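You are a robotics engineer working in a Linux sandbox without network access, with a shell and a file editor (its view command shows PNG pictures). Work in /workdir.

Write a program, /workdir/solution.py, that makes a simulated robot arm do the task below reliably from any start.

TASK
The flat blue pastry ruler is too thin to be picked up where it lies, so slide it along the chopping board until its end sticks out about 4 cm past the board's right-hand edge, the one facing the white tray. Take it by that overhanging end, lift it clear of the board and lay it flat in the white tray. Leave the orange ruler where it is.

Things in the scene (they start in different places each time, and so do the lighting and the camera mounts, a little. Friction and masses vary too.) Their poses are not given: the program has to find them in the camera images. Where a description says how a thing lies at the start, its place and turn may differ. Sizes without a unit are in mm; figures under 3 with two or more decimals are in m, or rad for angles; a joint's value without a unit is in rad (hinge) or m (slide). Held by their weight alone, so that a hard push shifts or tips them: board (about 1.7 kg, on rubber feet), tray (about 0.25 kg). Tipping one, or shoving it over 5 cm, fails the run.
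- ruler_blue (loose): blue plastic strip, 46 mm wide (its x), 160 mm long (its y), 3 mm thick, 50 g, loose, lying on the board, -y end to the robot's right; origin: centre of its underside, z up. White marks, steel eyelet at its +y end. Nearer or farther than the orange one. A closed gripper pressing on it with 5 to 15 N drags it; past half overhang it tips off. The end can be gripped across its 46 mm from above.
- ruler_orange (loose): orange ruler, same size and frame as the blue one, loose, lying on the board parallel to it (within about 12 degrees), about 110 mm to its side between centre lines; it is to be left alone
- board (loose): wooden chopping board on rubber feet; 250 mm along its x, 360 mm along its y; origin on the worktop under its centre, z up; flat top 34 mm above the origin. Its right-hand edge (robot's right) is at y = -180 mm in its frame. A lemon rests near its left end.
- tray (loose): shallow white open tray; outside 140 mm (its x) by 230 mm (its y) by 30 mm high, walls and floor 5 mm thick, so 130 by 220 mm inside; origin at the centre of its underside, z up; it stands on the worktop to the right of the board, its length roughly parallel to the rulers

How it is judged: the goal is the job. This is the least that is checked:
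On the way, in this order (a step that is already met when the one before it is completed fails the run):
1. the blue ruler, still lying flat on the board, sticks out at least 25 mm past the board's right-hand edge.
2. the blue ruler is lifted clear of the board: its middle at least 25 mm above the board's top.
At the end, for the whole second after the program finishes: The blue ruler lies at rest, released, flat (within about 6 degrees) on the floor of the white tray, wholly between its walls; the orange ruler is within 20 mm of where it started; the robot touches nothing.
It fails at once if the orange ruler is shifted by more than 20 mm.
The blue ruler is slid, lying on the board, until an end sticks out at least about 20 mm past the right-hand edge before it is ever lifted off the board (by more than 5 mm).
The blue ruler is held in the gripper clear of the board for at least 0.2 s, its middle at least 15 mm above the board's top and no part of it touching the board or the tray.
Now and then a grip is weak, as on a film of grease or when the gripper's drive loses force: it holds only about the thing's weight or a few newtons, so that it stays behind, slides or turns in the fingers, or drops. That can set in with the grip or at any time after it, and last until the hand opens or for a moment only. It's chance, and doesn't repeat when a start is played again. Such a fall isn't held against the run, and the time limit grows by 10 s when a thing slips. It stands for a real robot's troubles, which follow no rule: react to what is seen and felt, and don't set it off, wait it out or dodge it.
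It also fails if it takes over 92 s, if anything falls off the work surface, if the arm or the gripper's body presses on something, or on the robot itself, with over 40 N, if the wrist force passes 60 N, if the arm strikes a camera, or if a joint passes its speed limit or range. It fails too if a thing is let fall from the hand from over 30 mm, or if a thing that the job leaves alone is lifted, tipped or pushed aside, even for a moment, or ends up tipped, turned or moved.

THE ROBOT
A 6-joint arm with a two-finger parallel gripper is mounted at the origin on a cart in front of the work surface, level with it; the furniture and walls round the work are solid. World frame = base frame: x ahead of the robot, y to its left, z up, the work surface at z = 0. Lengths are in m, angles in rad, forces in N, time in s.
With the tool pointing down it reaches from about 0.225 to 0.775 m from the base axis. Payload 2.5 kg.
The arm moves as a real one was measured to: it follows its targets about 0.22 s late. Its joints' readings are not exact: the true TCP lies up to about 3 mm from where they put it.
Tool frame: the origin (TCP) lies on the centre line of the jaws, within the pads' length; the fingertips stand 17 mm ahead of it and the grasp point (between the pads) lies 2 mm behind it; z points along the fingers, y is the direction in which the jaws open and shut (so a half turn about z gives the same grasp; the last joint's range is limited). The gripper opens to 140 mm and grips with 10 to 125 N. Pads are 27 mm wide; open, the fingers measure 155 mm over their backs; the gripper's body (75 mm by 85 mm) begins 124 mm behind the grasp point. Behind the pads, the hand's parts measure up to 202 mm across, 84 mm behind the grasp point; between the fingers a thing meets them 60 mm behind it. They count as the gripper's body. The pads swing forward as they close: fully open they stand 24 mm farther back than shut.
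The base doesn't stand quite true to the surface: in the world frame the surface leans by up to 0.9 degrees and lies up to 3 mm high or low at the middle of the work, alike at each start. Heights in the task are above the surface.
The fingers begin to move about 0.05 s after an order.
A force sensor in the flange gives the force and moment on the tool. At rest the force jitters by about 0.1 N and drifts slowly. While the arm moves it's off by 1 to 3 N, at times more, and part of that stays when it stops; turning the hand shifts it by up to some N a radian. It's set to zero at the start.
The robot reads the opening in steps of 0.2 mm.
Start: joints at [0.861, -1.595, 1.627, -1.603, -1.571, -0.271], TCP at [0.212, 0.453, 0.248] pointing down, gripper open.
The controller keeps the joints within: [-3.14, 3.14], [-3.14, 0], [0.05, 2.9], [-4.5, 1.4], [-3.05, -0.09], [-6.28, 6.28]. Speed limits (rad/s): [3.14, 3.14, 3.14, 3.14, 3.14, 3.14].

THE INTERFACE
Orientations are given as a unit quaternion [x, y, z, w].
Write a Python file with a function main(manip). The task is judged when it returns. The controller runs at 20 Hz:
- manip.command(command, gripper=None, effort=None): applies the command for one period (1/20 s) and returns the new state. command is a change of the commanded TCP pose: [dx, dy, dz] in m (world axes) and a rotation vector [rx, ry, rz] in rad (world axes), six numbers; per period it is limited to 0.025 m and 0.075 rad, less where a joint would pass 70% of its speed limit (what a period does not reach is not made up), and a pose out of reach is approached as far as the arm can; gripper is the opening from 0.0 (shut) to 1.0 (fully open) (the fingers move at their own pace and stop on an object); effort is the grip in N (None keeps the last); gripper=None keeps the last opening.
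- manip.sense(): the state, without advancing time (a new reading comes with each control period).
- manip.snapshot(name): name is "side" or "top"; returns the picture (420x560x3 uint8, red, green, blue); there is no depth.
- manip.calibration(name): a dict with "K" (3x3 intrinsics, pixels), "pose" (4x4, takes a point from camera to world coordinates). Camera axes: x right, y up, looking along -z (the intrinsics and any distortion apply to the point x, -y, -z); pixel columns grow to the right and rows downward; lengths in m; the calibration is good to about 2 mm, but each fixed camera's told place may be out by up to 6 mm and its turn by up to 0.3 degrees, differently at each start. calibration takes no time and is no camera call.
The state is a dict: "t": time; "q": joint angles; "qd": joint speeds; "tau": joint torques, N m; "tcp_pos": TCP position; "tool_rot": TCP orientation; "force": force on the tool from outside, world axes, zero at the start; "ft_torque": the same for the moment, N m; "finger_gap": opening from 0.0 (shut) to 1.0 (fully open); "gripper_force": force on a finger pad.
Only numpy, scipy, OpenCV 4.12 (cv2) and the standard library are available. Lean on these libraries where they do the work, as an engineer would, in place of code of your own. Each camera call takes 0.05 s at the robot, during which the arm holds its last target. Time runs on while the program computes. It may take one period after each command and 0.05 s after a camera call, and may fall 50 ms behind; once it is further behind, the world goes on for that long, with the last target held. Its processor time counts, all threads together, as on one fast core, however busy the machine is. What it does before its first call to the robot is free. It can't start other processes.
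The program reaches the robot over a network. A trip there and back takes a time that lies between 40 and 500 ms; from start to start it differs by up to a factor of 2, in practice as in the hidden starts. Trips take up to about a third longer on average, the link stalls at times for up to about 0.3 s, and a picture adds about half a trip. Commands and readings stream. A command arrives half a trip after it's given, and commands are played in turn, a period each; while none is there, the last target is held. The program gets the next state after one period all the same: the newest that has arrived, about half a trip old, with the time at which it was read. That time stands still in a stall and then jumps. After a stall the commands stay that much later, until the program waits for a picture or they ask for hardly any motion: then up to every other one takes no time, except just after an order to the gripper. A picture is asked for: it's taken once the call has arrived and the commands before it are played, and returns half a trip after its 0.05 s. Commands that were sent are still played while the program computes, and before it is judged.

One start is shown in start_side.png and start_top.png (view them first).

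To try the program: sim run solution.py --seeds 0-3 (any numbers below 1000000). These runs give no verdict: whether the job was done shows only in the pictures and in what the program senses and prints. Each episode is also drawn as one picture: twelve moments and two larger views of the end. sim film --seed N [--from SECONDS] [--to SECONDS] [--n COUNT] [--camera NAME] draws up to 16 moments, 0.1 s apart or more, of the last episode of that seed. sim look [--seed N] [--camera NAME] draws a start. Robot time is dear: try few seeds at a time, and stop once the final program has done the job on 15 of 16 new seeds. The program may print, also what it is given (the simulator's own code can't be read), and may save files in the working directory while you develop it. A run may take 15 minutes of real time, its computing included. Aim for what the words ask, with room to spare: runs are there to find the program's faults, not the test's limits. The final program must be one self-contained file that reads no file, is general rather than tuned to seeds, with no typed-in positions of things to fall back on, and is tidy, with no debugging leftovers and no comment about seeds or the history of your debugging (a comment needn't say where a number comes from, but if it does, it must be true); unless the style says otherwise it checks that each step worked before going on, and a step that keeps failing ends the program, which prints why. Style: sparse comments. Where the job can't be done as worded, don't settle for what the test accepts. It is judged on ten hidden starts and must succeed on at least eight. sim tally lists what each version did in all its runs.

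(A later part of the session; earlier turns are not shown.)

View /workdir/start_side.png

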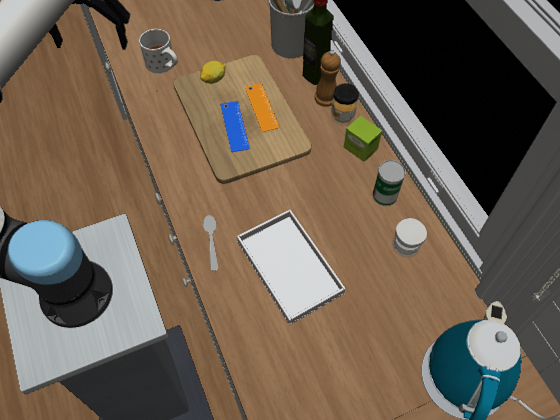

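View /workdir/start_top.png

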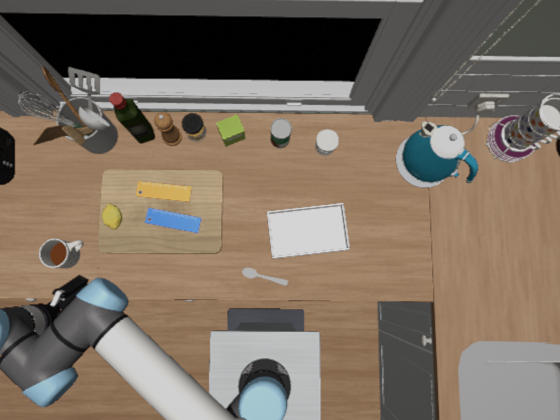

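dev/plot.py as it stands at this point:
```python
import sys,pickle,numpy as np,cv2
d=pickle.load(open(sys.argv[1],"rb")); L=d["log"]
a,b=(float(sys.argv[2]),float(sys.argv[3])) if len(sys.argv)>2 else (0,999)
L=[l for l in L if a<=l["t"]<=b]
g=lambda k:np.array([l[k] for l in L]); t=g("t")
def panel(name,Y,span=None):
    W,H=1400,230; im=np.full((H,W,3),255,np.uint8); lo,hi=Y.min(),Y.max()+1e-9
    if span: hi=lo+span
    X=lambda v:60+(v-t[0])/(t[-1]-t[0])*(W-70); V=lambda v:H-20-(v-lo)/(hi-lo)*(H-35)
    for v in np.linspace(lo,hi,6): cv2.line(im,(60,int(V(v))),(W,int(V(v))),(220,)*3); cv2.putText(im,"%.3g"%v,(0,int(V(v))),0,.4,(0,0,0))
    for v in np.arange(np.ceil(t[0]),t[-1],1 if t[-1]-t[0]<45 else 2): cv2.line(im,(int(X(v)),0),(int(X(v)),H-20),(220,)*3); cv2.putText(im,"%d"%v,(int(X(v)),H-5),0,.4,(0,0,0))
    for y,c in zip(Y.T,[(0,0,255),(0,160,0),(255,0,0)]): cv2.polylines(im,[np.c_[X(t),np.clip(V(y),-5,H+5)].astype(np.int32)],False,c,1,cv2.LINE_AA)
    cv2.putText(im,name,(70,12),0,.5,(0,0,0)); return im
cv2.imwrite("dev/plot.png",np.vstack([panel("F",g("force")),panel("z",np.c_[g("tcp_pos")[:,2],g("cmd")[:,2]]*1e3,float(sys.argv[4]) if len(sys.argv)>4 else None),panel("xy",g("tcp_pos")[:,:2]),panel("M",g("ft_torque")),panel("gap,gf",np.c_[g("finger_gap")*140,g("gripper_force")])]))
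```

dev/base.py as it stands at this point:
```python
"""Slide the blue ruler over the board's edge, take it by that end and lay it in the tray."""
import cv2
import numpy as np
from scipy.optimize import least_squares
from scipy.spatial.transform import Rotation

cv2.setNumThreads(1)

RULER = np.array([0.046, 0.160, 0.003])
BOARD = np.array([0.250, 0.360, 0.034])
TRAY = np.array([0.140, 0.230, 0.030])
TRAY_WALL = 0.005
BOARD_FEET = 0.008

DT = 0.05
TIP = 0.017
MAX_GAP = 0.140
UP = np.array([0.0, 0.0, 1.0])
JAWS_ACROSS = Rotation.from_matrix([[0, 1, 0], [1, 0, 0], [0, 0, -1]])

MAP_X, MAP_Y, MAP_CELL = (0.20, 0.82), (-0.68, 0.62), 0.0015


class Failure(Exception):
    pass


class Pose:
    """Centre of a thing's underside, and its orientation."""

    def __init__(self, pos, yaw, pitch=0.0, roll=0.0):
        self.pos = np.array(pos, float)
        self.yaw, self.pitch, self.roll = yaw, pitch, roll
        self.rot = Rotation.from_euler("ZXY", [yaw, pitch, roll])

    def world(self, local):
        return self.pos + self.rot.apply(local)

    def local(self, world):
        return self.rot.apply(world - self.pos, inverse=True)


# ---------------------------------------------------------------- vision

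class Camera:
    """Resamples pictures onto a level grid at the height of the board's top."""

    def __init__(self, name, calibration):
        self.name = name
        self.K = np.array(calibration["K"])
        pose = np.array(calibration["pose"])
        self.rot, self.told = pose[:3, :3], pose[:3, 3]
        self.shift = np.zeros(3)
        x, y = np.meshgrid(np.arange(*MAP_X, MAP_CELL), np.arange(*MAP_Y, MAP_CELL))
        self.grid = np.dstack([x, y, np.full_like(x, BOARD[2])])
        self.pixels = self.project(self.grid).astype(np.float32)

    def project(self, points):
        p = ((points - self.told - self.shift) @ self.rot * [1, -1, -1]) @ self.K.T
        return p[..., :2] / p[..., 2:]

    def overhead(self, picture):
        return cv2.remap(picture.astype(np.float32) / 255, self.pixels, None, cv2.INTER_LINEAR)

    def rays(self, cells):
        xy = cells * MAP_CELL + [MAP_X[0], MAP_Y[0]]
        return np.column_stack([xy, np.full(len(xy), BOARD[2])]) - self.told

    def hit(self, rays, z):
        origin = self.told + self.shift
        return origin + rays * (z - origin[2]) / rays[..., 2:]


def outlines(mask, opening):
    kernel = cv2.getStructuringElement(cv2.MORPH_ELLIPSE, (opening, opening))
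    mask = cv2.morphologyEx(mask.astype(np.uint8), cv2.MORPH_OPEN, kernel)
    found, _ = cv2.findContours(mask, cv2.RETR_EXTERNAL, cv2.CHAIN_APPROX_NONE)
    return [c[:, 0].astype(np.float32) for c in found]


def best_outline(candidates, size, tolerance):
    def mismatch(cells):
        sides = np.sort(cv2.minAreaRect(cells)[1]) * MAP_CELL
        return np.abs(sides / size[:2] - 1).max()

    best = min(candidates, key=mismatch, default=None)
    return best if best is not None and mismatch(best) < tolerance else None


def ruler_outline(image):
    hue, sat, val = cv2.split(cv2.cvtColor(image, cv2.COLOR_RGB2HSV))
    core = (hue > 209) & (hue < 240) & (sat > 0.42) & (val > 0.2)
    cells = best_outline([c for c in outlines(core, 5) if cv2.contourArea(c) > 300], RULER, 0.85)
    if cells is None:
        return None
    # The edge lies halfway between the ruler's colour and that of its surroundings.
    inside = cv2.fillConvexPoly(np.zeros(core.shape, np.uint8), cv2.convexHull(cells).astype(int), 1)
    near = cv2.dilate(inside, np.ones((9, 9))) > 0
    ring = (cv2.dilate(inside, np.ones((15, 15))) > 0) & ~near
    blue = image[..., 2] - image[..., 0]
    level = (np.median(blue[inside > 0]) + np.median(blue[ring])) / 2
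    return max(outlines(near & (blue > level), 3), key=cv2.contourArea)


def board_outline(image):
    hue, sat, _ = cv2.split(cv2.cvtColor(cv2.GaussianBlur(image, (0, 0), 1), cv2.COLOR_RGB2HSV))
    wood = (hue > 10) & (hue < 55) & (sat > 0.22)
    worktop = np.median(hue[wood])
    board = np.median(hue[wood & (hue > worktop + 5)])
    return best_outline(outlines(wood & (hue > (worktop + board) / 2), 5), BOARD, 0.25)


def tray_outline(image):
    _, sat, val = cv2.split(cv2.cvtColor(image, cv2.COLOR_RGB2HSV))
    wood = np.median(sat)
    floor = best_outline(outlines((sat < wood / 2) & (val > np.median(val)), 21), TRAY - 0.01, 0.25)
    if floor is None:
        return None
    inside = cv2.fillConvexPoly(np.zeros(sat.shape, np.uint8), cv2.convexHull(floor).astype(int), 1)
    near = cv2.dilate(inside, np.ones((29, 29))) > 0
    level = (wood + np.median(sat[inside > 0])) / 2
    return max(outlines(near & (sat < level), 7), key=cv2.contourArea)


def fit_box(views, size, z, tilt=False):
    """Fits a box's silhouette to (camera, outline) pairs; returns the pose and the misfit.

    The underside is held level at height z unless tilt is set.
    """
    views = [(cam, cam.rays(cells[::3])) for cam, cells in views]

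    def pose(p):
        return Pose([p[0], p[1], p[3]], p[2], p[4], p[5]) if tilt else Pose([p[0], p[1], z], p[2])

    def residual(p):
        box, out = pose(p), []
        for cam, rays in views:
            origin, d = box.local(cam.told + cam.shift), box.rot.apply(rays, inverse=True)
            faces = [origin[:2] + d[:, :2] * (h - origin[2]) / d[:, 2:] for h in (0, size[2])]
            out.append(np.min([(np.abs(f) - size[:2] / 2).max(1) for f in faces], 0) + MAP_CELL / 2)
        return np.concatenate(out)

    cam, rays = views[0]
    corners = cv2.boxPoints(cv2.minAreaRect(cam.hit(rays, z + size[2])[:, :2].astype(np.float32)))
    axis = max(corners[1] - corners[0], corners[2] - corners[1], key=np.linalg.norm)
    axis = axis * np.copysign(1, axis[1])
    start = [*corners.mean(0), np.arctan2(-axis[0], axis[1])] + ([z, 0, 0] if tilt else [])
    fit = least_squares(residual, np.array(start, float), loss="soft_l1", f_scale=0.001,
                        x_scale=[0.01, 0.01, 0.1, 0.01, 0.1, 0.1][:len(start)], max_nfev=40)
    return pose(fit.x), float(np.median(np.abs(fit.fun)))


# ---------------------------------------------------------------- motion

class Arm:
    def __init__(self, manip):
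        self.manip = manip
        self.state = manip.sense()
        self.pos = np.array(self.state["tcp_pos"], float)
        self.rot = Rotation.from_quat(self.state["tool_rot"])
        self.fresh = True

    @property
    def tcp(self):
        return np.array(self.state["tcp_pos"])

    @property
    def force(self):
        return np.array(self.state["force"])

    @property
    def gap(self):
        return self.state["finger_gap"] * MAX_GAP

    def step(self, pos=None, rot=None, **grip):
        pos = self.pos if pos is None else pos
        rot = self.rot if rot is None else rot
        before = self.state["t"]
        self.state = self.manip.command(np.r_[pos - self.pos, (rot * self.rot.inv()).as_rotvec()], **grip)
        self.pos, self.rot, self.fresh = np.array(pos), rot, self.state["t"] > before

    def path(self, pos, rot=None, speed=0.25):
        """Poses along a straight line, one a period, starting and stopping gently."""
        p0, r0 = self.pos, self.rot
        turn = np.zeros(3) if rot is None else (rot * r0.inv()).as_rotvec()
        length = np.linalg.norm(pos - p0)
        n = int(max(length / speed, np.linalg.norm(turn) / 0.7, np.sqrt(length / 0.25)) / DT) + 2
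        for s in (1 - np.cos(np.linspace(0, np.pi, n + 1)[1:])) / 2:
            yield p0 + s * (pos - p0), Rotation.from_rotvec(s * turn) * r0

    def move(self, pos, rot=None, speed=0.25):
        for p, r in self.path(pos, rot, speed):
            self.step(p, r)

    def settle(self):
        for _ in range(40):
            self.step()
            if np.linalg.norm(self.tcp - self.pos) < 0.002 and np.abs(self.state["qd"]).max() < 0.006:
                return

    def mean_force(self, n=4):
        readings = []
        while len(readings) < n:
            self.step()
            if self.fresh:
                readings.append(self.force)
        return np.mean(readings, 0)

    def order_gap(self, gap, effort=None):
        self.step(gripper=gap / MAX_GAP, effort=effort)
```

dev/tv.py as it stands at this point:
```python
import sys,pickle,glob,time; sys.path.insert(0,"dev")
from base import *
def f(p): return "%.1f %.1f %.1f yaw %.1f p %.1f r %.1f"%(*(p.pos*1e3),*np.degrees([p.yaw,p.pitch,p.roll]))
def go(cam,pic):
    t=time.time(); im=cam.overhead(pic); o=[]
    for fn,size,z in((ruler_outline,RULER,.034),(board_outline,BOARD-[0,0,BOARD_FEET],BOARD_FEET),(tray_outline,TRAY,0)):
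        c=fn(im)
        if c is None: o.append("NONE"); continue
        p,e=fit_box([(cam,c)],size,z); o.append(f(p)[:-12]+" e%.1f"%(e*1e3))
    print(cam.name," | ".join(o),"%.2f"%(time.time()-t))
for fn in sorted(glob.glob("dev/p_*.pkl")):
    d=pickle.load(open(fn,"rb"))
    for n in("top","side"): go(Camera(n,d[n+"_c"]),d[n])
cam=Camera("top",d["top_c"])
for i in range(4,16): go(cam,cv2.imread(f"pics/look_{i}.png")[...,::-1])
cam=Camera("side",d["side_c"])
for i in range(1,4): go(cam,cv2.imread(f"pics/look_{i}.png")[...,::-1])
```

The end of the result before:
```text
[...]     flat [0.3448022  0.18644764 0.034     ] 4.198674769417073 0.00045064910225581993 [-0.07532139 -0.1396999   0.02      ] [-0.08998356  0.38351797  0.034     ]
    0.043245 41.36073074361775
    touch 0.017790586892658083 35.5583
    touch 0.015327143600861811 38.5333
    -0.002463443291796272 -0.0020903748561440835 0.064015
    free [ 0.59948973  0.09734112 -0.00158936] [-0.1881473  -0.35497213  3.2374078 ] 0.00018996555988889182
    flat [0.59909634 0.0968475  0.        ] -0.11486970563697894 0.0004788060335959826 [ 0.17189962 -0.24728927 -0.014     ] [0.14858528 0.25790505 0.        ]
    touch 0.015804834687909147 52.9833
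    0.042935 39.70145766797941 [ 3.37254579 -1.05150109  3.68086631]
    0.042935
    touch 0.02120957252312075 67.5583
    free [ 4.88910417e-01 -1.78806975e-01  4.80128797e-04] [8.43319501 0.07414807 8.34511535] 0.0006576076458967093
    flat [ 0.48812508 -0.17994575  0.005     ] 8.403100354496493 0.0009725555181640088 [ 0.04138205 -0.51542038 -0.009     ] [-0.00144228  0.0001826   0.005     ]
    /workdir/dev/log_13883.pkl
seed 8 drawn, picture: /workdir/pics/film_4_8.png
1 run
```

```bash
cd /workdir; python3 dev/plot.py dev/log_13883.pkl 5 70 70; python3 -c "
import pickle,cv2,numpy as np,sys
sys.path.insert(0,'dev')
from base import *
d=pickle.load(open('dev/log_13883.pkl','rb'))
I=[]
for i in (2,3,6,7,8,11,12,13,14):
  n,im,s=d['pics'][i]; u=Camera(n,d['cal'][n]).project(s['tcp_pos']+[0,.03,0])
  I.append(cv2.resize(cv2.getRectSubPix(im,(140,140),tuple(u)),None,fx=3,fy=3,interpolation=cv2.INTER_CUBIC))
cv2.imwrite('dev/m.png',np.vstack([np.hstack(I[i:i+3]) for i in (0,3,6)])[...,::-1])"
```

View /workdir/dev/m.png

View /workdir/dev/plot.png

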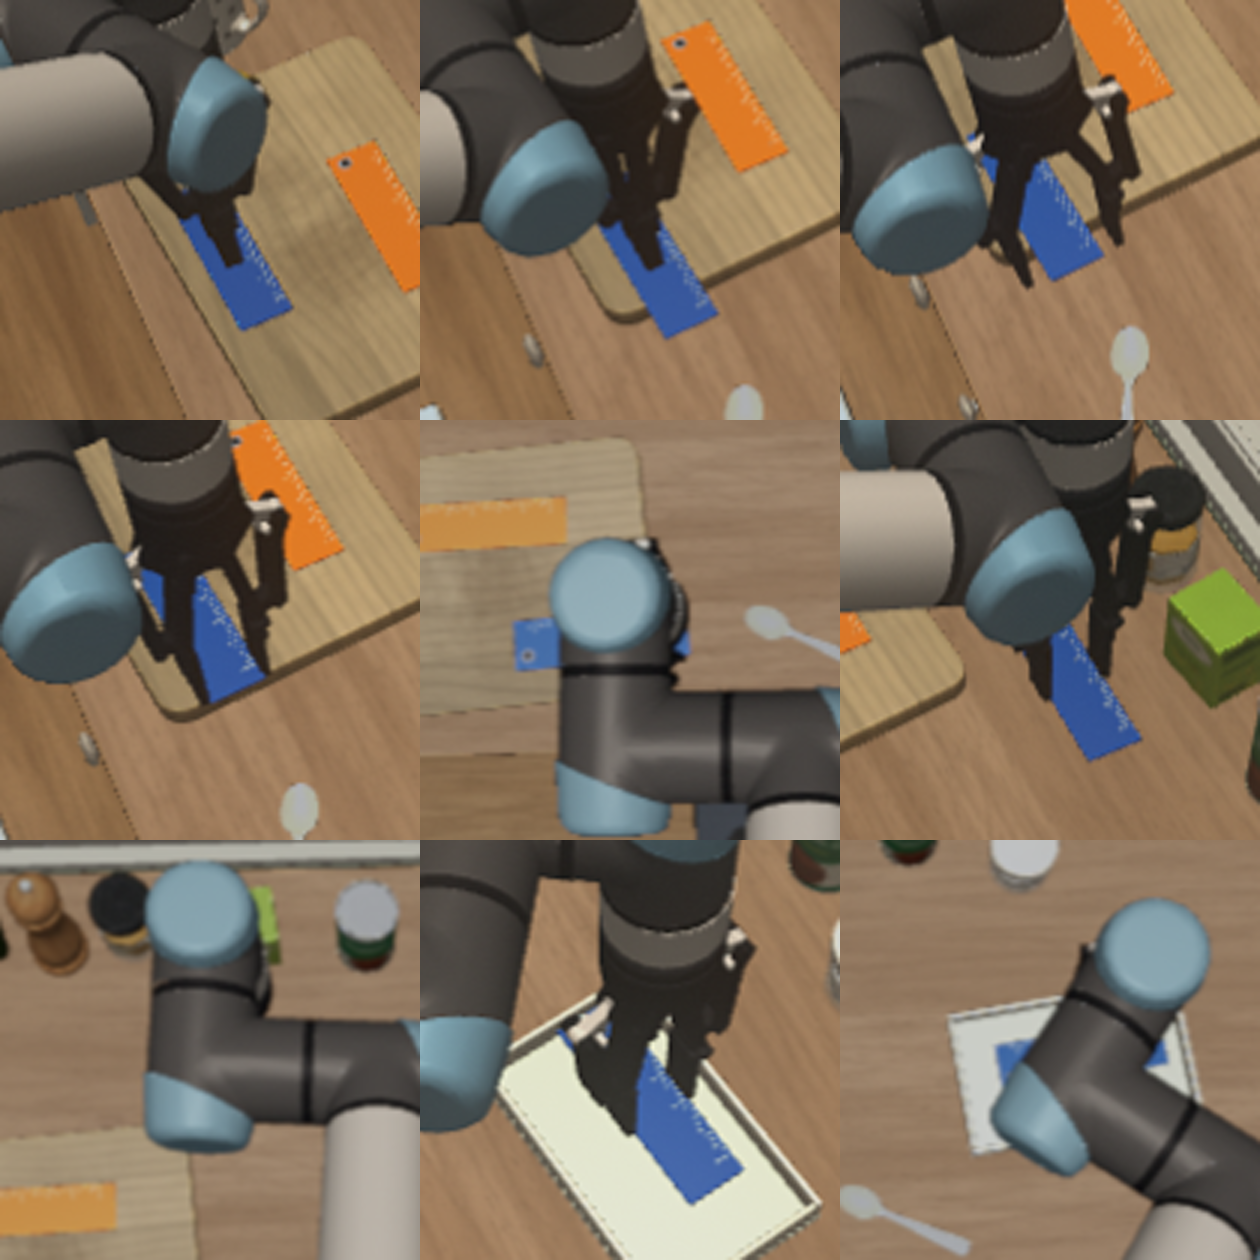

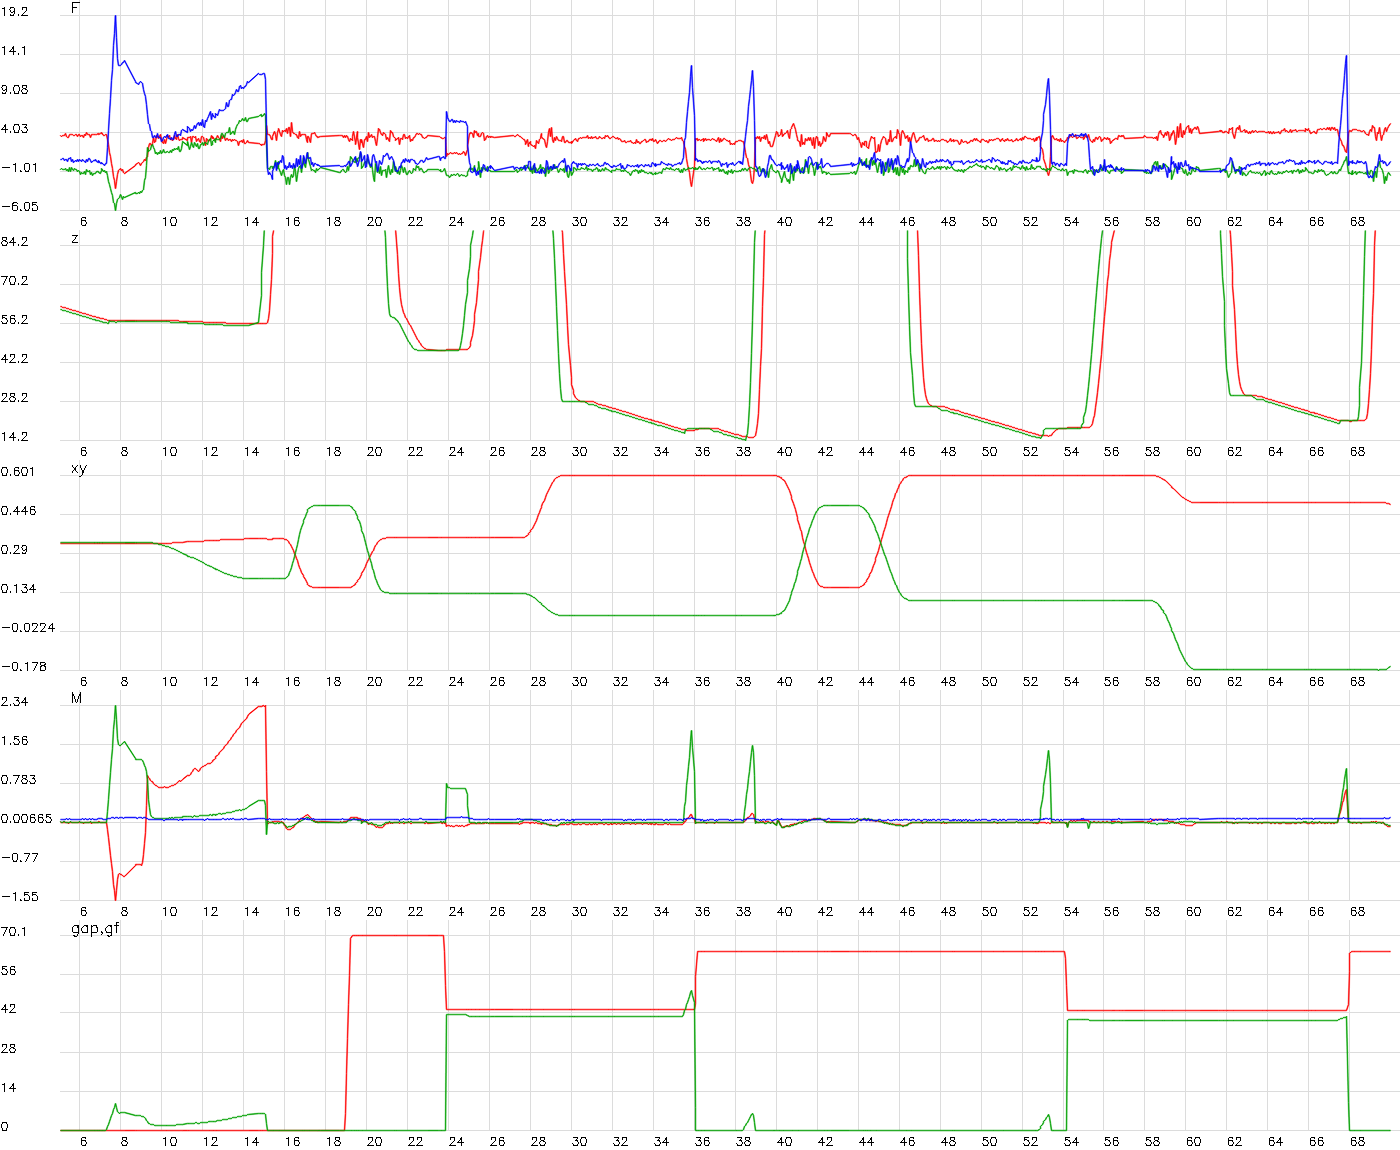

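```bash
cd /workdir; cat > solution.py <<'E'
"""Slide the blue ruler over the board's edge, take it by that end and lay it in the tray."""
from itertools import product

import cv2
import numpy as np
from scipy.optimize import least_squares
from scipy.spatial.transform import Rotation

cv2.setNumThreads(1)

RULER = np.array([0.046, 0.160, 0.003])
BOARD = np.array([0.250, 0.360, 0.034])
TRAY = np.array([0.140, 0.230, 0.030])
TRAY_WALL = 0.005
BOARD_SLAB = 0.020

DT = 0.05
TIP = 0.017
MAX_GAP = 0.140
PAD_WIDTH = 0.027
UP = np.array([0.0, 0.0, 1.0])
JAWS_ACROSS = Rotation.from_matrix([[0, 1, 0], [1, 0, 0], [0, 0, -1]])

OVERHANG = 0.040
PRESS = 8.5
EFFORT = 30.0
OPEN_GAP = 0.066
GRIP_DEPTH = 0.0045
LIFT = 0.050
OVER_CLUTTER = 0.125
TRAVEL_Z = 0.19
MAX_TRIES = 4

MAP_X, MAP_Y, MAP_CELL = (0.20, 0.82), (-0.68, 0.62), 0.0015
MAP_ORIGIN = np.array([MAP_X[0], MAP_Y[0]])


class Failure(Exception):
    pass


class Pose:
    """The centre of a thing's underside, and its orientation."""

    def __init__(self, pos, yaw, pitch=0.0, roll=0.0):
        self.pos = np.array(pos, float)
        self.yaw, self.pitch, self.roll = yaw, pitch, roll
        self.rot = Rotation.from_euler("ZXY", [yaw, pitch, roll])

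    def world(self, local):
        return self.pos + self.rot.apply(local)

    def local(self, world):
        return self.rot.apply(world - self.pos, inverse=True)

    def covers(self, points, size):
        return (np.abs(self.local(points)[..., :2]) < size[:2] / 2).all(-1)


def corners(size):
    return np.array([[-1, -1, 0], [1, -1, 0], [1, 1, 0], [-1, 1, 0]]) * size / 2


# ---------------------------------------------------------------- vision

class Camera:
    """Resamples pictures onto a level map at the height of the board's top."""

    def __init__(self, name, calibration):
        self.name = name
        pose = np.array(calibration["pose"])
        self.told = pose[:3, 3]
        self.shift = np.zeros(3)
        x, y = np.meshgrid(np.arange(*MAP_X, MAP_CELL), np.arange(*MAP_Y, MAP_CELL))
        grid = np.dstack([x, y, np.full_like(x, BOARD[2])])
        p = ((grid - self.told) @ pose[:3, :3] * [1, -1, -1]) @ np.array(calibration["K"]).T
        self.pixels = (p[..., :2] / p[..., 2:]).astype(np.float32)

    @property
    def origin(self):
        return self.told + self.shift

    def overhead(self, picture):
        return cv2.remap(picture.astype(np.float32) / 255, self.pixels, None, cv2.INTER_LINEAR)

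    def rays(self, cells):
        return np.c_[cells * MAP_CELL + MAP_ORIGIN, np.full(len(cells), BOARD[2])] - self.told

    def points(self, cells, z):
        rays = self.rays(cells)
        return self.origin + rays * (z - self.origin[2]) / rays[:, 2:]

    def cells(self, points):
        rays = points - self.origin
        on_map = self.told + rays * (BOARD[2] - self.told[2]) / rays[..., 2:]
        return (on_map[..., :2] - MAP_ORIGIN) / MAP_CELL


def hsv(image):
    return cv2.split(cv2.cvtColor(image, cv2.COLOR_RGB2HSV))


def blue_mask(image):
    hue, sat, val = hsv(image)
    return (hue > 209) & (hue < 240) & (sat > 0.42) & (val > 0.2)


def wood_mask(image):
    hue, sat, val = hsv(image)
    return (hue > 10) & (hue < 55) & (sat > 0.22) & (val > 0.2)


def cells_of(mask):
    return np.argwhere(mask)[:, ::-1]


def grown(mask, cells):
    return cv2.dilate(mask.astype(np.uint8), np.ones((2 * cells + 1,) * 2)) > 0


def opened(mask, cells):
    kernel = cv2.getStructuringElement(cv2.MORPH_ELLIPSE, (cells, cells))
    return cv2.morphologyEx(mask.astype(np.uint8), cv2.MORPH_OPEN, kernel)


def hull_mask(cells, shape):
    hull = cv2.convexHull(np.round(cells * 16).astype(np.int32))
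    return cv2.fillConvexPoly(np.zeros(shape[:2], np.uint8), hull, 1, shift=4) > 0


def outlines(mask, opening):
    found, _ = cv2.findContours(opened(mask, opening), cv2.RETR_EXTERNAL, cv2.CHAIN_APPROX_NONE)
    return [c[:, 0].astype(np.float32) for c in found]


def largest_outline(mask, opening):
    return max(outlines(mask, opening), key=cv2.contourArea, default=None)


def blob_of_size(mask, opening, size, tolerance):
    """The filled hull of the blob whose sides best match size, or None."""
    def mismatch(cells):
        return np.abs(np.sort(cv2.minAreaRect(cells)[1]) * MAP_CELL / size[:2] - 1).max()

    best = min(outlines(mask, opening), key=mismatch, default=None)
    if best is not None and mismatch(best) < tolerance:
        return hull_mask(best, mask.shape)


def ruler_outline(image):
    inside = blob_of_size(blue_mask(image), 5, RULER, 0.7)
    if inside is not None:
        near = grown(inside, 4)
        blue = image[..., 2] - image[..., 0]
        level = (np.median(blue[inside]) + np.median(blue[grown(inside, 7) & ~near])) / 2
        return largest_outline(near & (blue > level), 3)


def board_outline(image):
    # The board's wood is yellower than the worktop's.
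    image = cv2.GaussianBlur(image, (0, 0), 1)
    hue, wood = hsv(image)[0], wood_mask(image)
    worktop = np.median(hue[wood])
    board = np.median(hue[wood & (hue > worktop + 5)])
    inside = blob_of_size(wood & (hue > (worktop + board) / 2), 5, BOARD, 0.25)
    if inside is not None:
        return largest_outline(inside, 3)


def tray_outline(image):
    _, sat, val = hsv(image)
    worktop = np.median(sat)
    floor = (sat < worktop / 2) & (val > np.median(val))
    inside = blob_of_size(floor, 21, TRAY - 2 * TRAY_WALL, 0.25)
    if inside is not None:
        level = (worktop + np.median(sat[inside & floor])) / 2
        pale = inside | grown(inside, 14) & (sat < level)
        return largest_outline(pale, 7)


def fit_box(views, size, z, free=False):
    """Fits a box's silhouette to (camera, outline) pairs; level at height z unless free."""
    cam, cells = views[0]
    box = cv2.boxPoints(cv2.minAreaRect(cam.points(cells, z + size[2])[:, :2].astype(np.float32)))
    axis = max(box[1] - box[0], box[2] - box[1], key=np.linalg.norm)
    axis = axis * np.copysign(1, axis[1])
    start = [*box.mean(0), np.arctan2(-axis[0], axis[1])] + ([z, 0, 0] if free else [])
    sights = [(cam.origin, cam.rays(cells[::3])) for cam, cells in views]

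    def pose(p):
        return Pose([p[0], p[1], p[3]], p[2], p[4], p[5]) if free else Pose([p[0], p[1], z], p[2])

    def residual(p):
        thing, distances = pose(p), []
        for origin, rays in sights:
            o, d = thing.local(origin), thing.rot.apply(rays, inverse=True)
            faces = np.array([o[:2] + d[:, :2] * (h - o[2]) / d[:, 2:] for h in (0, size[2])])
            distances.append((np.abs(faces) - size[:2] / 2).max(2).min(0) + MAP_CELL / 2)
        return np.concatenate(distances)

    fit = least_squares(residual, np.array(start, float), loss="soft_l1", f_scale=0.001,
                        x_scale=[0.01, 0.01, 0.1, 0.01, 0.1, 0.1][:len(start)], max_nfev=40)
    return pose(fit.x)


def find_fingertips(cam, image, ruler):
    """Where the shut fingertips stand on the ruler, or None if they are hidden."""
    dark = ruler.local(cam.points(cells_of(image.max(2) < 0.28), ruler.pos[2] + RULER[2]))
    dark = dark[(np.abs(dark[:, 0]) < 0.022) & (np.abs(dark[:, 1]) < 0.033)]
    if len(dark) < 40:
        return None
    front = np.percentile(dark[:, 1], 0.5)
    edge = dark[dark[:, 1] < front + 0.004, 0]
    if -0.030 < front < 0.003 and 0.007 < np.ptp(edge) < 0.022:
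        return ruler.world([edge.mean(), front + PAD_WIDTH / 2, RULER[2]])


def pitch_in_hand(views, pivot, yaw, station):
    """The pitch about the jaws that best explains the visible parts of the held ruler."""
    pitches = np.radians(np.arange(-45, 46, 3))
    slips = np.array(list(product(np.linspace(-0.003, 0.003, 5), (-0.004, 0, 0.004), (-station,))))
    shapes = np.array([Pose(pivot, yaw, pitch).world(corners(RULER) + [dx, dy + back, 0])
                       for pitch in pitches for dx, dy, back in slips])
    score = -10 * np.abs(np.repeat(pitches, len(slips)))
    for cam, image in views:
        cells = cam.cells(shapes)
        low = np.maximum(cells.min((0, 1)).astype(int), 0)
        high = cells.max((0, 1)).astype(int) + 2
        patch = image[low[1]:high[1], low[0]:high[0]]
        known = (grown(blue_mask(patch), 3) | wood_mask(patch)) & ~grown(patch.max(2) < 0.3, 2)
        vote = known * np.clip((patch[..., 2] - patch[..., 0] - 0.08) / 0.25, -1, 1)
        score += [vote[hull_mask(c - low, vote.shape)].sum() for c in cells]
    return pitches[np.argmax(score) // len(slips)]


# ---------------------------------------------------------------- motion

def tip_reach(gap):
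    """How far the fingertips stand ahead of the TCP; they swing on 0.1 m links."""
    return TIP - 0.1 * (1 - np.cos(np.arcsin(gap / 0.2 - 0.049)))


class Arm:
    """Keeps track of the commanded pose (pos, rot) and of the newest state."""

    def __init__(self, manip):
        self.manip = manip
        self.state = manip.sense()
        self.fresh = True
        self.sync()

    def sync(self):
        self.pos, self.rot = self.tcp, Rotation.from_quat(self.state["tool_rot"])

    @property
    def tcp(self):
        return np.array(self.state["tcp_pos"])

    @property
    def load(self):
        return self.state["force"][2]

    @property
    def gap(self):
        return self.state["finger_gap"] * MAX_GAP

    def step(self, pos=None, rot=None, **grip):
        pos = self.pos if pos is None else pos
        rot = self.rot if rot is None else rot
        before = self.state["t"]
        change = np.r_[pos - self.pos, (rot * self.rot.inv()).as_rotvec()]
        self.state = self.manip.command(change, **grip)
        self.pos, self.rot, self.fresh = np.array(pos), rot, self.state["t"] > before

    def path(self, pos, rot=None, speed=0.28, turn_speed=0.7):
        """Poses along a straight line, one a period, starting and stopping gently."""
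        p0, r0 = self.pos, self.rot
        turn = np.zeros(3) if rot is None else (rot * r0.inv()).as_rotvec()
        length = np.linalg.norm(pos - p0)
        duration = max(length / speed, np.linalg.norm(turn) / turn_speed, 2 * np.sqrt(length))
        for s in (1 - np.cos(np.linspace(0, np.pi, int(duration / DT) + 3)[1:])) / 2:
            yield p0 + s * (pos - p0), Rotation.from_rotvec(s * turn) * r0

    def move(self, pos, rot=None, speed=0.28, abort=lambda: False):
        for p, r in self.path(pos, rot, speed):
            self.step(p, r)
            if abort():
                return False
        return True

    def move_z(self, z, **options):
        return self.move(np.r_[self.pos[:2], z], **options)

    def wait(self, done, timeout):
        for _ in range(int(timeout / DT)):
            self.step()
            if self.fresh and done():
                return True
        return False

    def settle(self):
        self.wait(lambda: np.linalg.norm(self.tcp - self.pos) < 0.001
                  and np.abs(self.state["qd"]).max() < 0.01, 2.0)

    def tare(self):
        self.settle()
        loads = []
        for _ in range(4):
            self.step()
            loads.append(self.load)
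        return np.mean(loads)

    def order_gap(self, gap):
        self.step(gripper=gap / MAX_GAP, effort=EFFORT)

    def open(self):
        self.order_gap(OPEN_GAP)
        if not self.wait(lambda: abs(self.gap - OPEN_GAP) < 0.002, 2.5):
            raise Failure("the gripper does not open")

    def feel_down(self, lowest, zero, lead=0.0012):
        """Descends to lowest, or until contact (True).

        The target leads the measured height by little, which bounds the force despite the delay.
        """
        for _ in range(400):
            if self.load - zero > 3.0:
                self.step(np.r_[self.pos[:2], self.tcp[2]])
                return True
            if self.pos[2] <= lowest and self.tcp[2] < lowest + 0.0003:
                return False
            self.step(np.r_[self.pos[:2], max(self.pos[2] - 0.0004, self.tcp[2] - lead, lowest)])
        raise Failure("the arm does not descend")


# ---------------------------------------------------------------- the job

class Job:
    """Poses are in the cameras' frame, worktop at z = 0; offset takes them to the arm's."""

    def __init__(self, manip):
        self.manip = manip
        self.arm = Arm(manip)
        self.top, self.side = (Camera(name, manip.calibration(name)) for name in ("top", "side"))
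        self.lookout = Rotation.from_rotvec(0.17 * UP).apply(self.arm.pos)
        self.offset = np.zeros(3)
        self.board = self.tray = self.ruler = self.clutter = None

    def say(self, text):
        print(f"{self.arm.state['t']:5.1f} s  {text}")

    def pictures(self):
        raw = [(cam, self.manip.snapshot(cam.name)) for cam in (self.top, self.side)]
        return [(cam, cam.overhead(picture)) for cam, picture in raw]

    def tcp_for(self, tips, gap):
        return tips + self.offset + UP * tip_reach(gap)

    def holding(self):
        return abs(self.arm.gap - RULER[0]) < 0.012

    def approach(self, tcp, yaw):
        self.arm.move(np.r_[tcp[:2], TRAVEL_Z], Rotation.from_rotvec(yaw * UP) * JAWS_ACROSS)
        self.arm.move(tcp)

    def survey(self):
        """Takes the arm out of view and finds the ruler, the board, the tray and the clutter."""
        arm = self.arm
        if arm.pos[2] < TRAVEL_Z:
            arm.move_z(TRAVEL_Z)
        arm.move(self.lookout)
        arm.settle()
        for _ in range(3):
            problem = self.locate(self.pictures())
            if problem is None:
                arm.step()
                arm.sync()
                return
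        raise Failure(problem)

    def locate(self, views):
        image = views[0][1]
        rulers = [(cam, ruler_outline(picture)) for cam, picture in views]
        rulers = [(cam, cells) for cam, cells in rulers if cells is not None]
        if not rulers:
            return "the blue ruler is not in sight"
        if self.ruler is None:
            # The ruler's height is known at the start, so the cameras can be made to agree on it.
            seen = [fit_box([view], RULER, BOARD[2]).pos for view in rulers]
            for (cam, _), pos in zip(rulers, seen):
                cam.shift += np.mean(seen, 0) - pos

        if (cells := board_outline(image)) is not None:
            slab = np.r_[BOARD[:2], BOARD_SLAB]
            self.board = fit_box([(self.top, cells)], slab, BOARD[2] - BOARD_SLAB)
            self.board.pos[2] = 0
        if (cells := tray_outline(image)) is not None:
            self.tray = fit_box([(self.top, cells)], TRAY, 0)
        if self.board is None or self.tray is None:
            return "the board or the tray is not in sight"

        ruler = fit_box(rulers, RULER, BOARD[2], free=len(rulers) == 2)
        support = self.support(ruler.pos[None])[0]
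        level = abs(ruler.pitch) < np.radians(3.5) and abs(ruler.roll) < np.radians(20)
        if self.ruler is None or len(rulers) == 1 or level and ruler.pos[2] < support + 0.009:
            ruler = fit_box(rulers, RULER, support)
        self.ruler = ruler

        known = np.zeros(image.shape[:2], bool)
        for thing, size in ((self.board, BOARD), (self.tray, TRAY), (ruler, RULER)):
            box = thing.world(np.r_[corners(size), corners(size) + UP * size[2]])
            known |= hull_mask(self.top.cells(box), image.shape)
        self.clutter = opened(~wood_mask(image) & ~grown(known, 4), 3)

    def support(self, points):
        """The height of the board, tray or worktop under each point."""
        return np.select([self.board.covers(points, BOARD),
                          self.tray.covers(points, TRAY - 2 * TRAY_WALL),
                          self.tray.covers(points, TRAY)], [BOARD[2], TRAY_WALL, TRAY[2]], 0.0)

    def lies_at(self, z):
        return self.ruler.pos[2] == z and self.ruler.pitch == 0

    def in_tray(self):
        outline = self.ruler.world(corners(RULER))
        return self.lies_at(TRAY_WALL) and self.tray.covers(outline, TRAY - TRAY_WALL).all()

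    def overhang(self):
        end = self.board.local(self.ruler.world(corners(RULER)[:2]))
        return -BOARD[1] / 2 - end[:, 1].max()

    def drag(self, goal):
        """Presses on the ruler's middle with the shut gripper and drags it to goal."""
        arm, ruler = self.arm, self.ruler
        arm.order_gap(0)
        contact = self.tcp_for(ruler.world(UP * RULER[2]), 0)
        self.approach(contact + UP * (0.004 if self.offset.any() and ruler.pitch == 0 else 0.010),
                      ruler.yaw)
        zero = arm.tare()
        if not arm.feel_down(contact[2] - 0.012, zero, lead=0.0011):
            raise Failure("felt nothing where the ruler should be")

        start, trim = arm.pos, 0.0
        poses = list(arm.path(start + goal.pos - ruler.pos, goal.rot * JAWS_ACROSS, 0.035, 0.2))
        for pos, rot in poses + poses[-1:] * 10:
            if arm.fresh:
                trim = np.clip(trim + (PRESS - arm.load + zero) * 6e-5 * DT, -0.0006, 0.0012)
            # The arm yields more once the ruler slides, so the target has to sink further.
            sink = np.interp(np.linalg.norm(pos - start), [0, 0.003], [0.0005, 0.0012])
            arm.step(np.r_[pos[:2], arm.tcp[2] - sink - trim], rot)

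    def slide_out(self):
        arm, board = self.arm, self.board
        room = BOARD[0] / 2 - 0.05
        x = np.clip(board.local(self.ruler.pos)[0], -room, room)
        goal = Pose(board.world([x, (RULER[1] - BOARD[1]) / 2 - OVERHANG, BOARD[2]]), board.yaw)
        self.drag(goal)

        # Fingertips on the ruler tie the cameras' frame to the arm's.
        tips = find_fingertips(self.side, self.side.overhead(self.manip.snapshot("side")), goal)
        arm.step()
        if tips is not None:
            self.offset[:2] = (arm.tcp - tips)[:2]
        self.offset[2] = arm.tcp[2] - tip_reach(0) - BOARD[2] - RULER[2]
        self.say(f"slid the ruler; arm to camera offset {np.round(self.offset * 1000, 1)} mm")
        arm.move_z(arm.pos[2] + 0.004, speed=0.02)

    def finger_room(self, station, side):
        """Free height under the ruler where one finger closes in on it."""
        ruler = self.ruler
        across = side * np.linspace(RULER[0] / 2 + 0.002, OPEN_GAP / 2 + 0.011, 8)
        along = np.linspace(-1, 1, 12) * (PAD_WIDTH / 2 + 0.004)
        spot = Pose(ruler.world([0, station, 0]), ruler.yaw)
        points = spot.world(np.array(list(product(across, along, [0]))))
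        col, row = np.clip(self.top.cells(points), 0, np.array(self.clutter.shape[::-1]) - 1).T
        if self.clutter[row.astype(int), col.astype(int)].any():
            return -1.0
        return spot.pos[2] - self.support(points).max()

    def pick_fallen(self):
        """Grips a fallen ruler where the fingers fit, or else drags it into the open."""
        stations = np.linspace(-0.06, 0.06, 9)
        room = np.array([[self.finger_room(s, side) for side in (-1, 1)] for s in stations])
        best = np.argmax(np.minimum(room.min(1), 0.008) - 0.03 * np.abs(stations))
        if room[best].min() > -0.004:
            return self.pick(stations[best])
        self.say("no room for the fingers; dragging the ruler aside")
        aside = [0.03 if room[:, 1].mean() > room[:, 0].mean() else -0.03, 0, 0]
        self.drag(Pose(self.ruler.world(aside), self.ruler.yaw))

    def pick(self, station):
        """Grips the ruler station from its middle and lifts it. Returns station if it is held."""
        arm, ruler = self.arm, self.ruler
        spot = ruler.world([0, station, 0])
        arm.order_gap(OPEN_GAP)
        level = self.tcp_for(spot, OPEN_GAP)
        self.approach(level + UP * (0.004 if self.lies_at(BOARD[2]) else 0.008), ruler.yaw)
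        touched = arm.feel_down(level[2] - GRIP_DEPTH, arm.tare(), lead=0.0016)
        swing = tip_reach(RULER[0]) - tip_reach(OPEN_GAP)
        arm.move_z(arm.pos[2] + swing + 0.0006 * touched)
        arm.settle()

        arm.order_gap(0)
        arm.wait(lambda: arm.state["gripper_force"] > EFFORT * 0.7 or arm.gap < 0.02, 1.5)
        arm.wait(lambda: False, 0.2)
        if not self.holding() or arm.state["gripper_force"] < EFFORT / 2:
            self.say("no firm grip")
            return arm.open()

        grip_z = arm.pos[2]
        rise = BOARD[2] + LIFT - spot[2]
        arm.move_z(grip_z + rise, speed=0.08)
        arm.settle()
        if self.holding() and self.lies_at(BOARD[2]):
            pitch = pitch_in_hand(self.pictures(), spot + UP * rise, ruler.yaw, station)
            arm.step()
            self.say(f"lifted; the ruler is pitched {np.degrees(pitch):.0f} degrees")
            if self.holding() and abs(pitch) > np.radians(11):
                self.say("the ruler has turned in the fingers; putting it back")
                zero = arm.load
                arm.move_z(grip_z + 0.001, speed=0.03, abort=lambda: arm.load - zero > 20)
                arm.settle()
                return arm.open()
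        if not self.holding():
            self.say("the ruler slipped out during the lift")
            return None
        return station

    def clutter_on_way(self, goal):
        reach = corners(RULER + [0.07, 0.03, 0])
        swept = self.top.cells(np.r_[self.ruler.world(reach), goal.world(reach)])
        bulky = opened(self.clutter, 27) > 0
        return bulky[hull_mask(swept, bulky.shape)].any()

    def place(self, station):
        arm = self.arm
        goal = Pose(self.tray.world(UP * TRAY_WALL), self.tray.yaw)
        floor = self.tcp_for(goal.world([0, station, 0]), RULER[0])

        def lost():
            return not self.holding()

        if self.clutter_on_way(goal):
            self.say("carrying high, over things in the way")
            arm.move_z(arm.pos[2] + OVER_CLUTTER - BOARD[2] - LIFT, speed=0.08)
        if not arm.move(np.r_[floor[:2], arm.pos[2]], goal.rot * JAWS_ACROSS, 0.18, lost):
            self.say("the ruler slipped out on the way")
            return
        zero = arm.tare()
        if arm.move_z(floor[2] + 0.008, speed=0.05, abort=lambda: lost() or arm.load - zero > 20):
            if not arm.feel_down(floor[2] - 0.014, arm.tare(), lead=0.0014):
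                raise Failure("felt nothing where the tray's floor should be")
        self.say("the ruler slipped out over the tray" if lost() else "releasing the ruler")
        arm.settle()
        arm.open()
        arm.wait(lambda: False, 0.2)

    def run(self):
        self.arm.order_gap(0)
        self.survey()
        if not self.lies_at(BOARD[2]):
            raise Failure("the blue ruler does not lie on the board")
        slides = picks = 0
        while not self.in_tray():
            on_board = self.lies_at(BOARD[2])
            self.say(f"the ruler overhangs by {self.overhang() * 1000:.0f} mm" if on_board
                     else f"the ruler lies off the board, at {np.round(self.ruler.pos, 3)}")
            if on_board and (not slides or self.overhang() < OVERHANG - 0.007):
                if (slides := slides + 1) > MAX_TRIES:
                    raise Failure("the ruler does not slide to the board's edge")
                self.slide_out()
            else:
                if (picks := picks + 1) > MAX_TRIES:
                    raise Failure("could not bring the ruler into the tray")
                station = self.pick(0.018 - RULER[1] / 2) if on_board else self.pick_fallen()
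                if station is not None:
                    self.place(station)
            self.survey()
        x, y, _ = self.tray.local(self.ruler.pos) * 1000
        self.say(f"done: the ruler lies flat in the tray, ({x:.0f}, {y:.0f}) mm from its centre")


def main(manip):
    job = Job(manip)
    try:
        job.run()
    except Failure as failure:
        job.say(f"gave up: {failure}")
E
cat > dev/tv3.py <<'E'
import sys,pickle,glob,time; sys.path.insert(0,".")
from solution import *
class M:
    def __init__(s,d): s.d=d
    def sense(s): return s.d["log"][0]
    def calibration(s,n): return s.d["cal"][n]
d=pickle.load(open("dev/log_13883.pkl","rb")); j=Job(M(d))
def V(*ix):
    P={d["pics"][i][0]:d["pics"][i][1] for i in ix}; return [(c,c.overhead(P[c.name])) for c in (j.top,j.side) if c.name in P]
for ix in ((0,1),(4,5),(9,10),(15,16)):
    t=time.time(); print(j.locate(V(*ix)),j.ruler.pos,j.ruler.pitch,j.overhang(),j.in_tray(),j.tray.pos,j.board.pos,time.time()-t)
    print(j.clutter_on_way(j.tray),np.round([[j.finger_room(s,k) for s in np.linspace(-.06,.06,5)] for k in(-1,1)],3).tolist())
    if ix==(4,5):
        t=time.time(); print(np.degrees(pitch_in_hand(V(7,8),j.ruler.world([0,-.06,.05]),j.ruler.yaw,-.06)),np.degrees(pitch_in_hand(V(7),j.ruler.world([0,-.06,.05]),j.ruler.yaw,-.06)),time.time()-t)
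        print(find_fingertips(*V(3)[0],j.ruler),d["pics"][3][2]["tcp_pos"])
for i in range(4,16):
    j=Job(M(d)); print(j.locate([(j.top,j.top.overhead(cv2.imread(f"pics/look_{i}.png")[...,::-1]))]),j.ruler.pos.round(3),j.board.pos.round(3),j.tray.pos.round(3),j.clutter_on_way(j.tray))
E
python3 dev/tv3.py
```

```text
None [0.32624731 0.33225682 0.034     ] 0.0 -0.10818350770941519 False [ 0.48956742 -0.17984261  0.        ] [0.40875924 0.33068209 0.        ] 0.2308666706085205
True [[0.0, 0.0, 0.0, 0.0, 0.0], [0.0, 0.0, 0.0, 0.0, 0.0]]
None [0.3448022  0.18644751 0.034     ] 0.0 0.03909371280049917 False [ 0.48957121 -0.17979011  0.        ] [0.40786603 0.33120556 0.        ] 0.15145397186279297
False [[0.034, 0.0, 0.0, 0.0, 0.0], [0.034, 0.0, 0.0, 0.0, 0.0]]
0.0 0.0 0.18773508071899414
[0.34524571 0.18386242 0.037     ] [0.34577913 0.18706741 0.05594906]
None [0.59909635 0.09684698 0.        ] 0.0 0.14663992893746036 False [ 0.4895388  -0.17984676  0.        ] [0.40786259 0.33105018 0.        ] 0.15569758415222168
False [[0.0, 0.0, 0.0, 0.0, 0.0], [0.0, 0.0, 0.0, 0.0, 0.0]]
None [ 0.48812504 -0.17994505  0.005     ] 0.0 0.4140195200125299 True [ 0.48956259 -0.17984351  0.        ] [0.40785557 0.33098708 0.        ] 0.1438307762145996
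False [[0.0, 0.0, 0.0, 0.0, 0.0], [0.0, 0.0, 0.0, 0.0, 0.0]]
None [0.575 0.074 0.034] [0.51  0.106 0.   ] [ 0.43  -0.291  0.   ] False
None [0.649 0.091 0.034] [0.569 0.094 0.   ] [ 0.497 -0.335  0.   ] False
None [0.587 0.058 0.034] [0.531 0.128 0.   ] [ 0.461 -0.342  0.   ] False
None [0.411 0.179 0.034] [0.464 0.249 0.   ] [ 0.554 -0.239  0.   ] False
None [0.422 0.253 0.034] [0.495 0.246 0.   ] [ 0.459 -0.246  0.   ] False
None [0.509 0.151 0.034] [0.47  0.179 0.   ] [ 0.475 -0.311  0.   ] False
None [0.326 0.332 0.034] [0.408 0.331 0.   ] [ 0.489 -0.18   0.   ] True
None [0.495 0.192 0.034] [0.534 0.182 0.   ] [ 0.398 -0.169  0.   ] False
None [0.579 0.053 0.034] [0.524 0.102 0.   ] [ 0.494 -0.228  0.   ] False
None [0.446 0.258 0.034] [0.492 0.281 0.   ] [ 0.417 -0.359  0.   ] False
None [0.607 0.176 0.034] [0.551 0.195 0.   ] [ 0.427 -0.183  0.   ] False
None [0.604 0.141 0.034] [0.554 0.175 0.   ] [ 0.504 -0.325  0.   ] False
```

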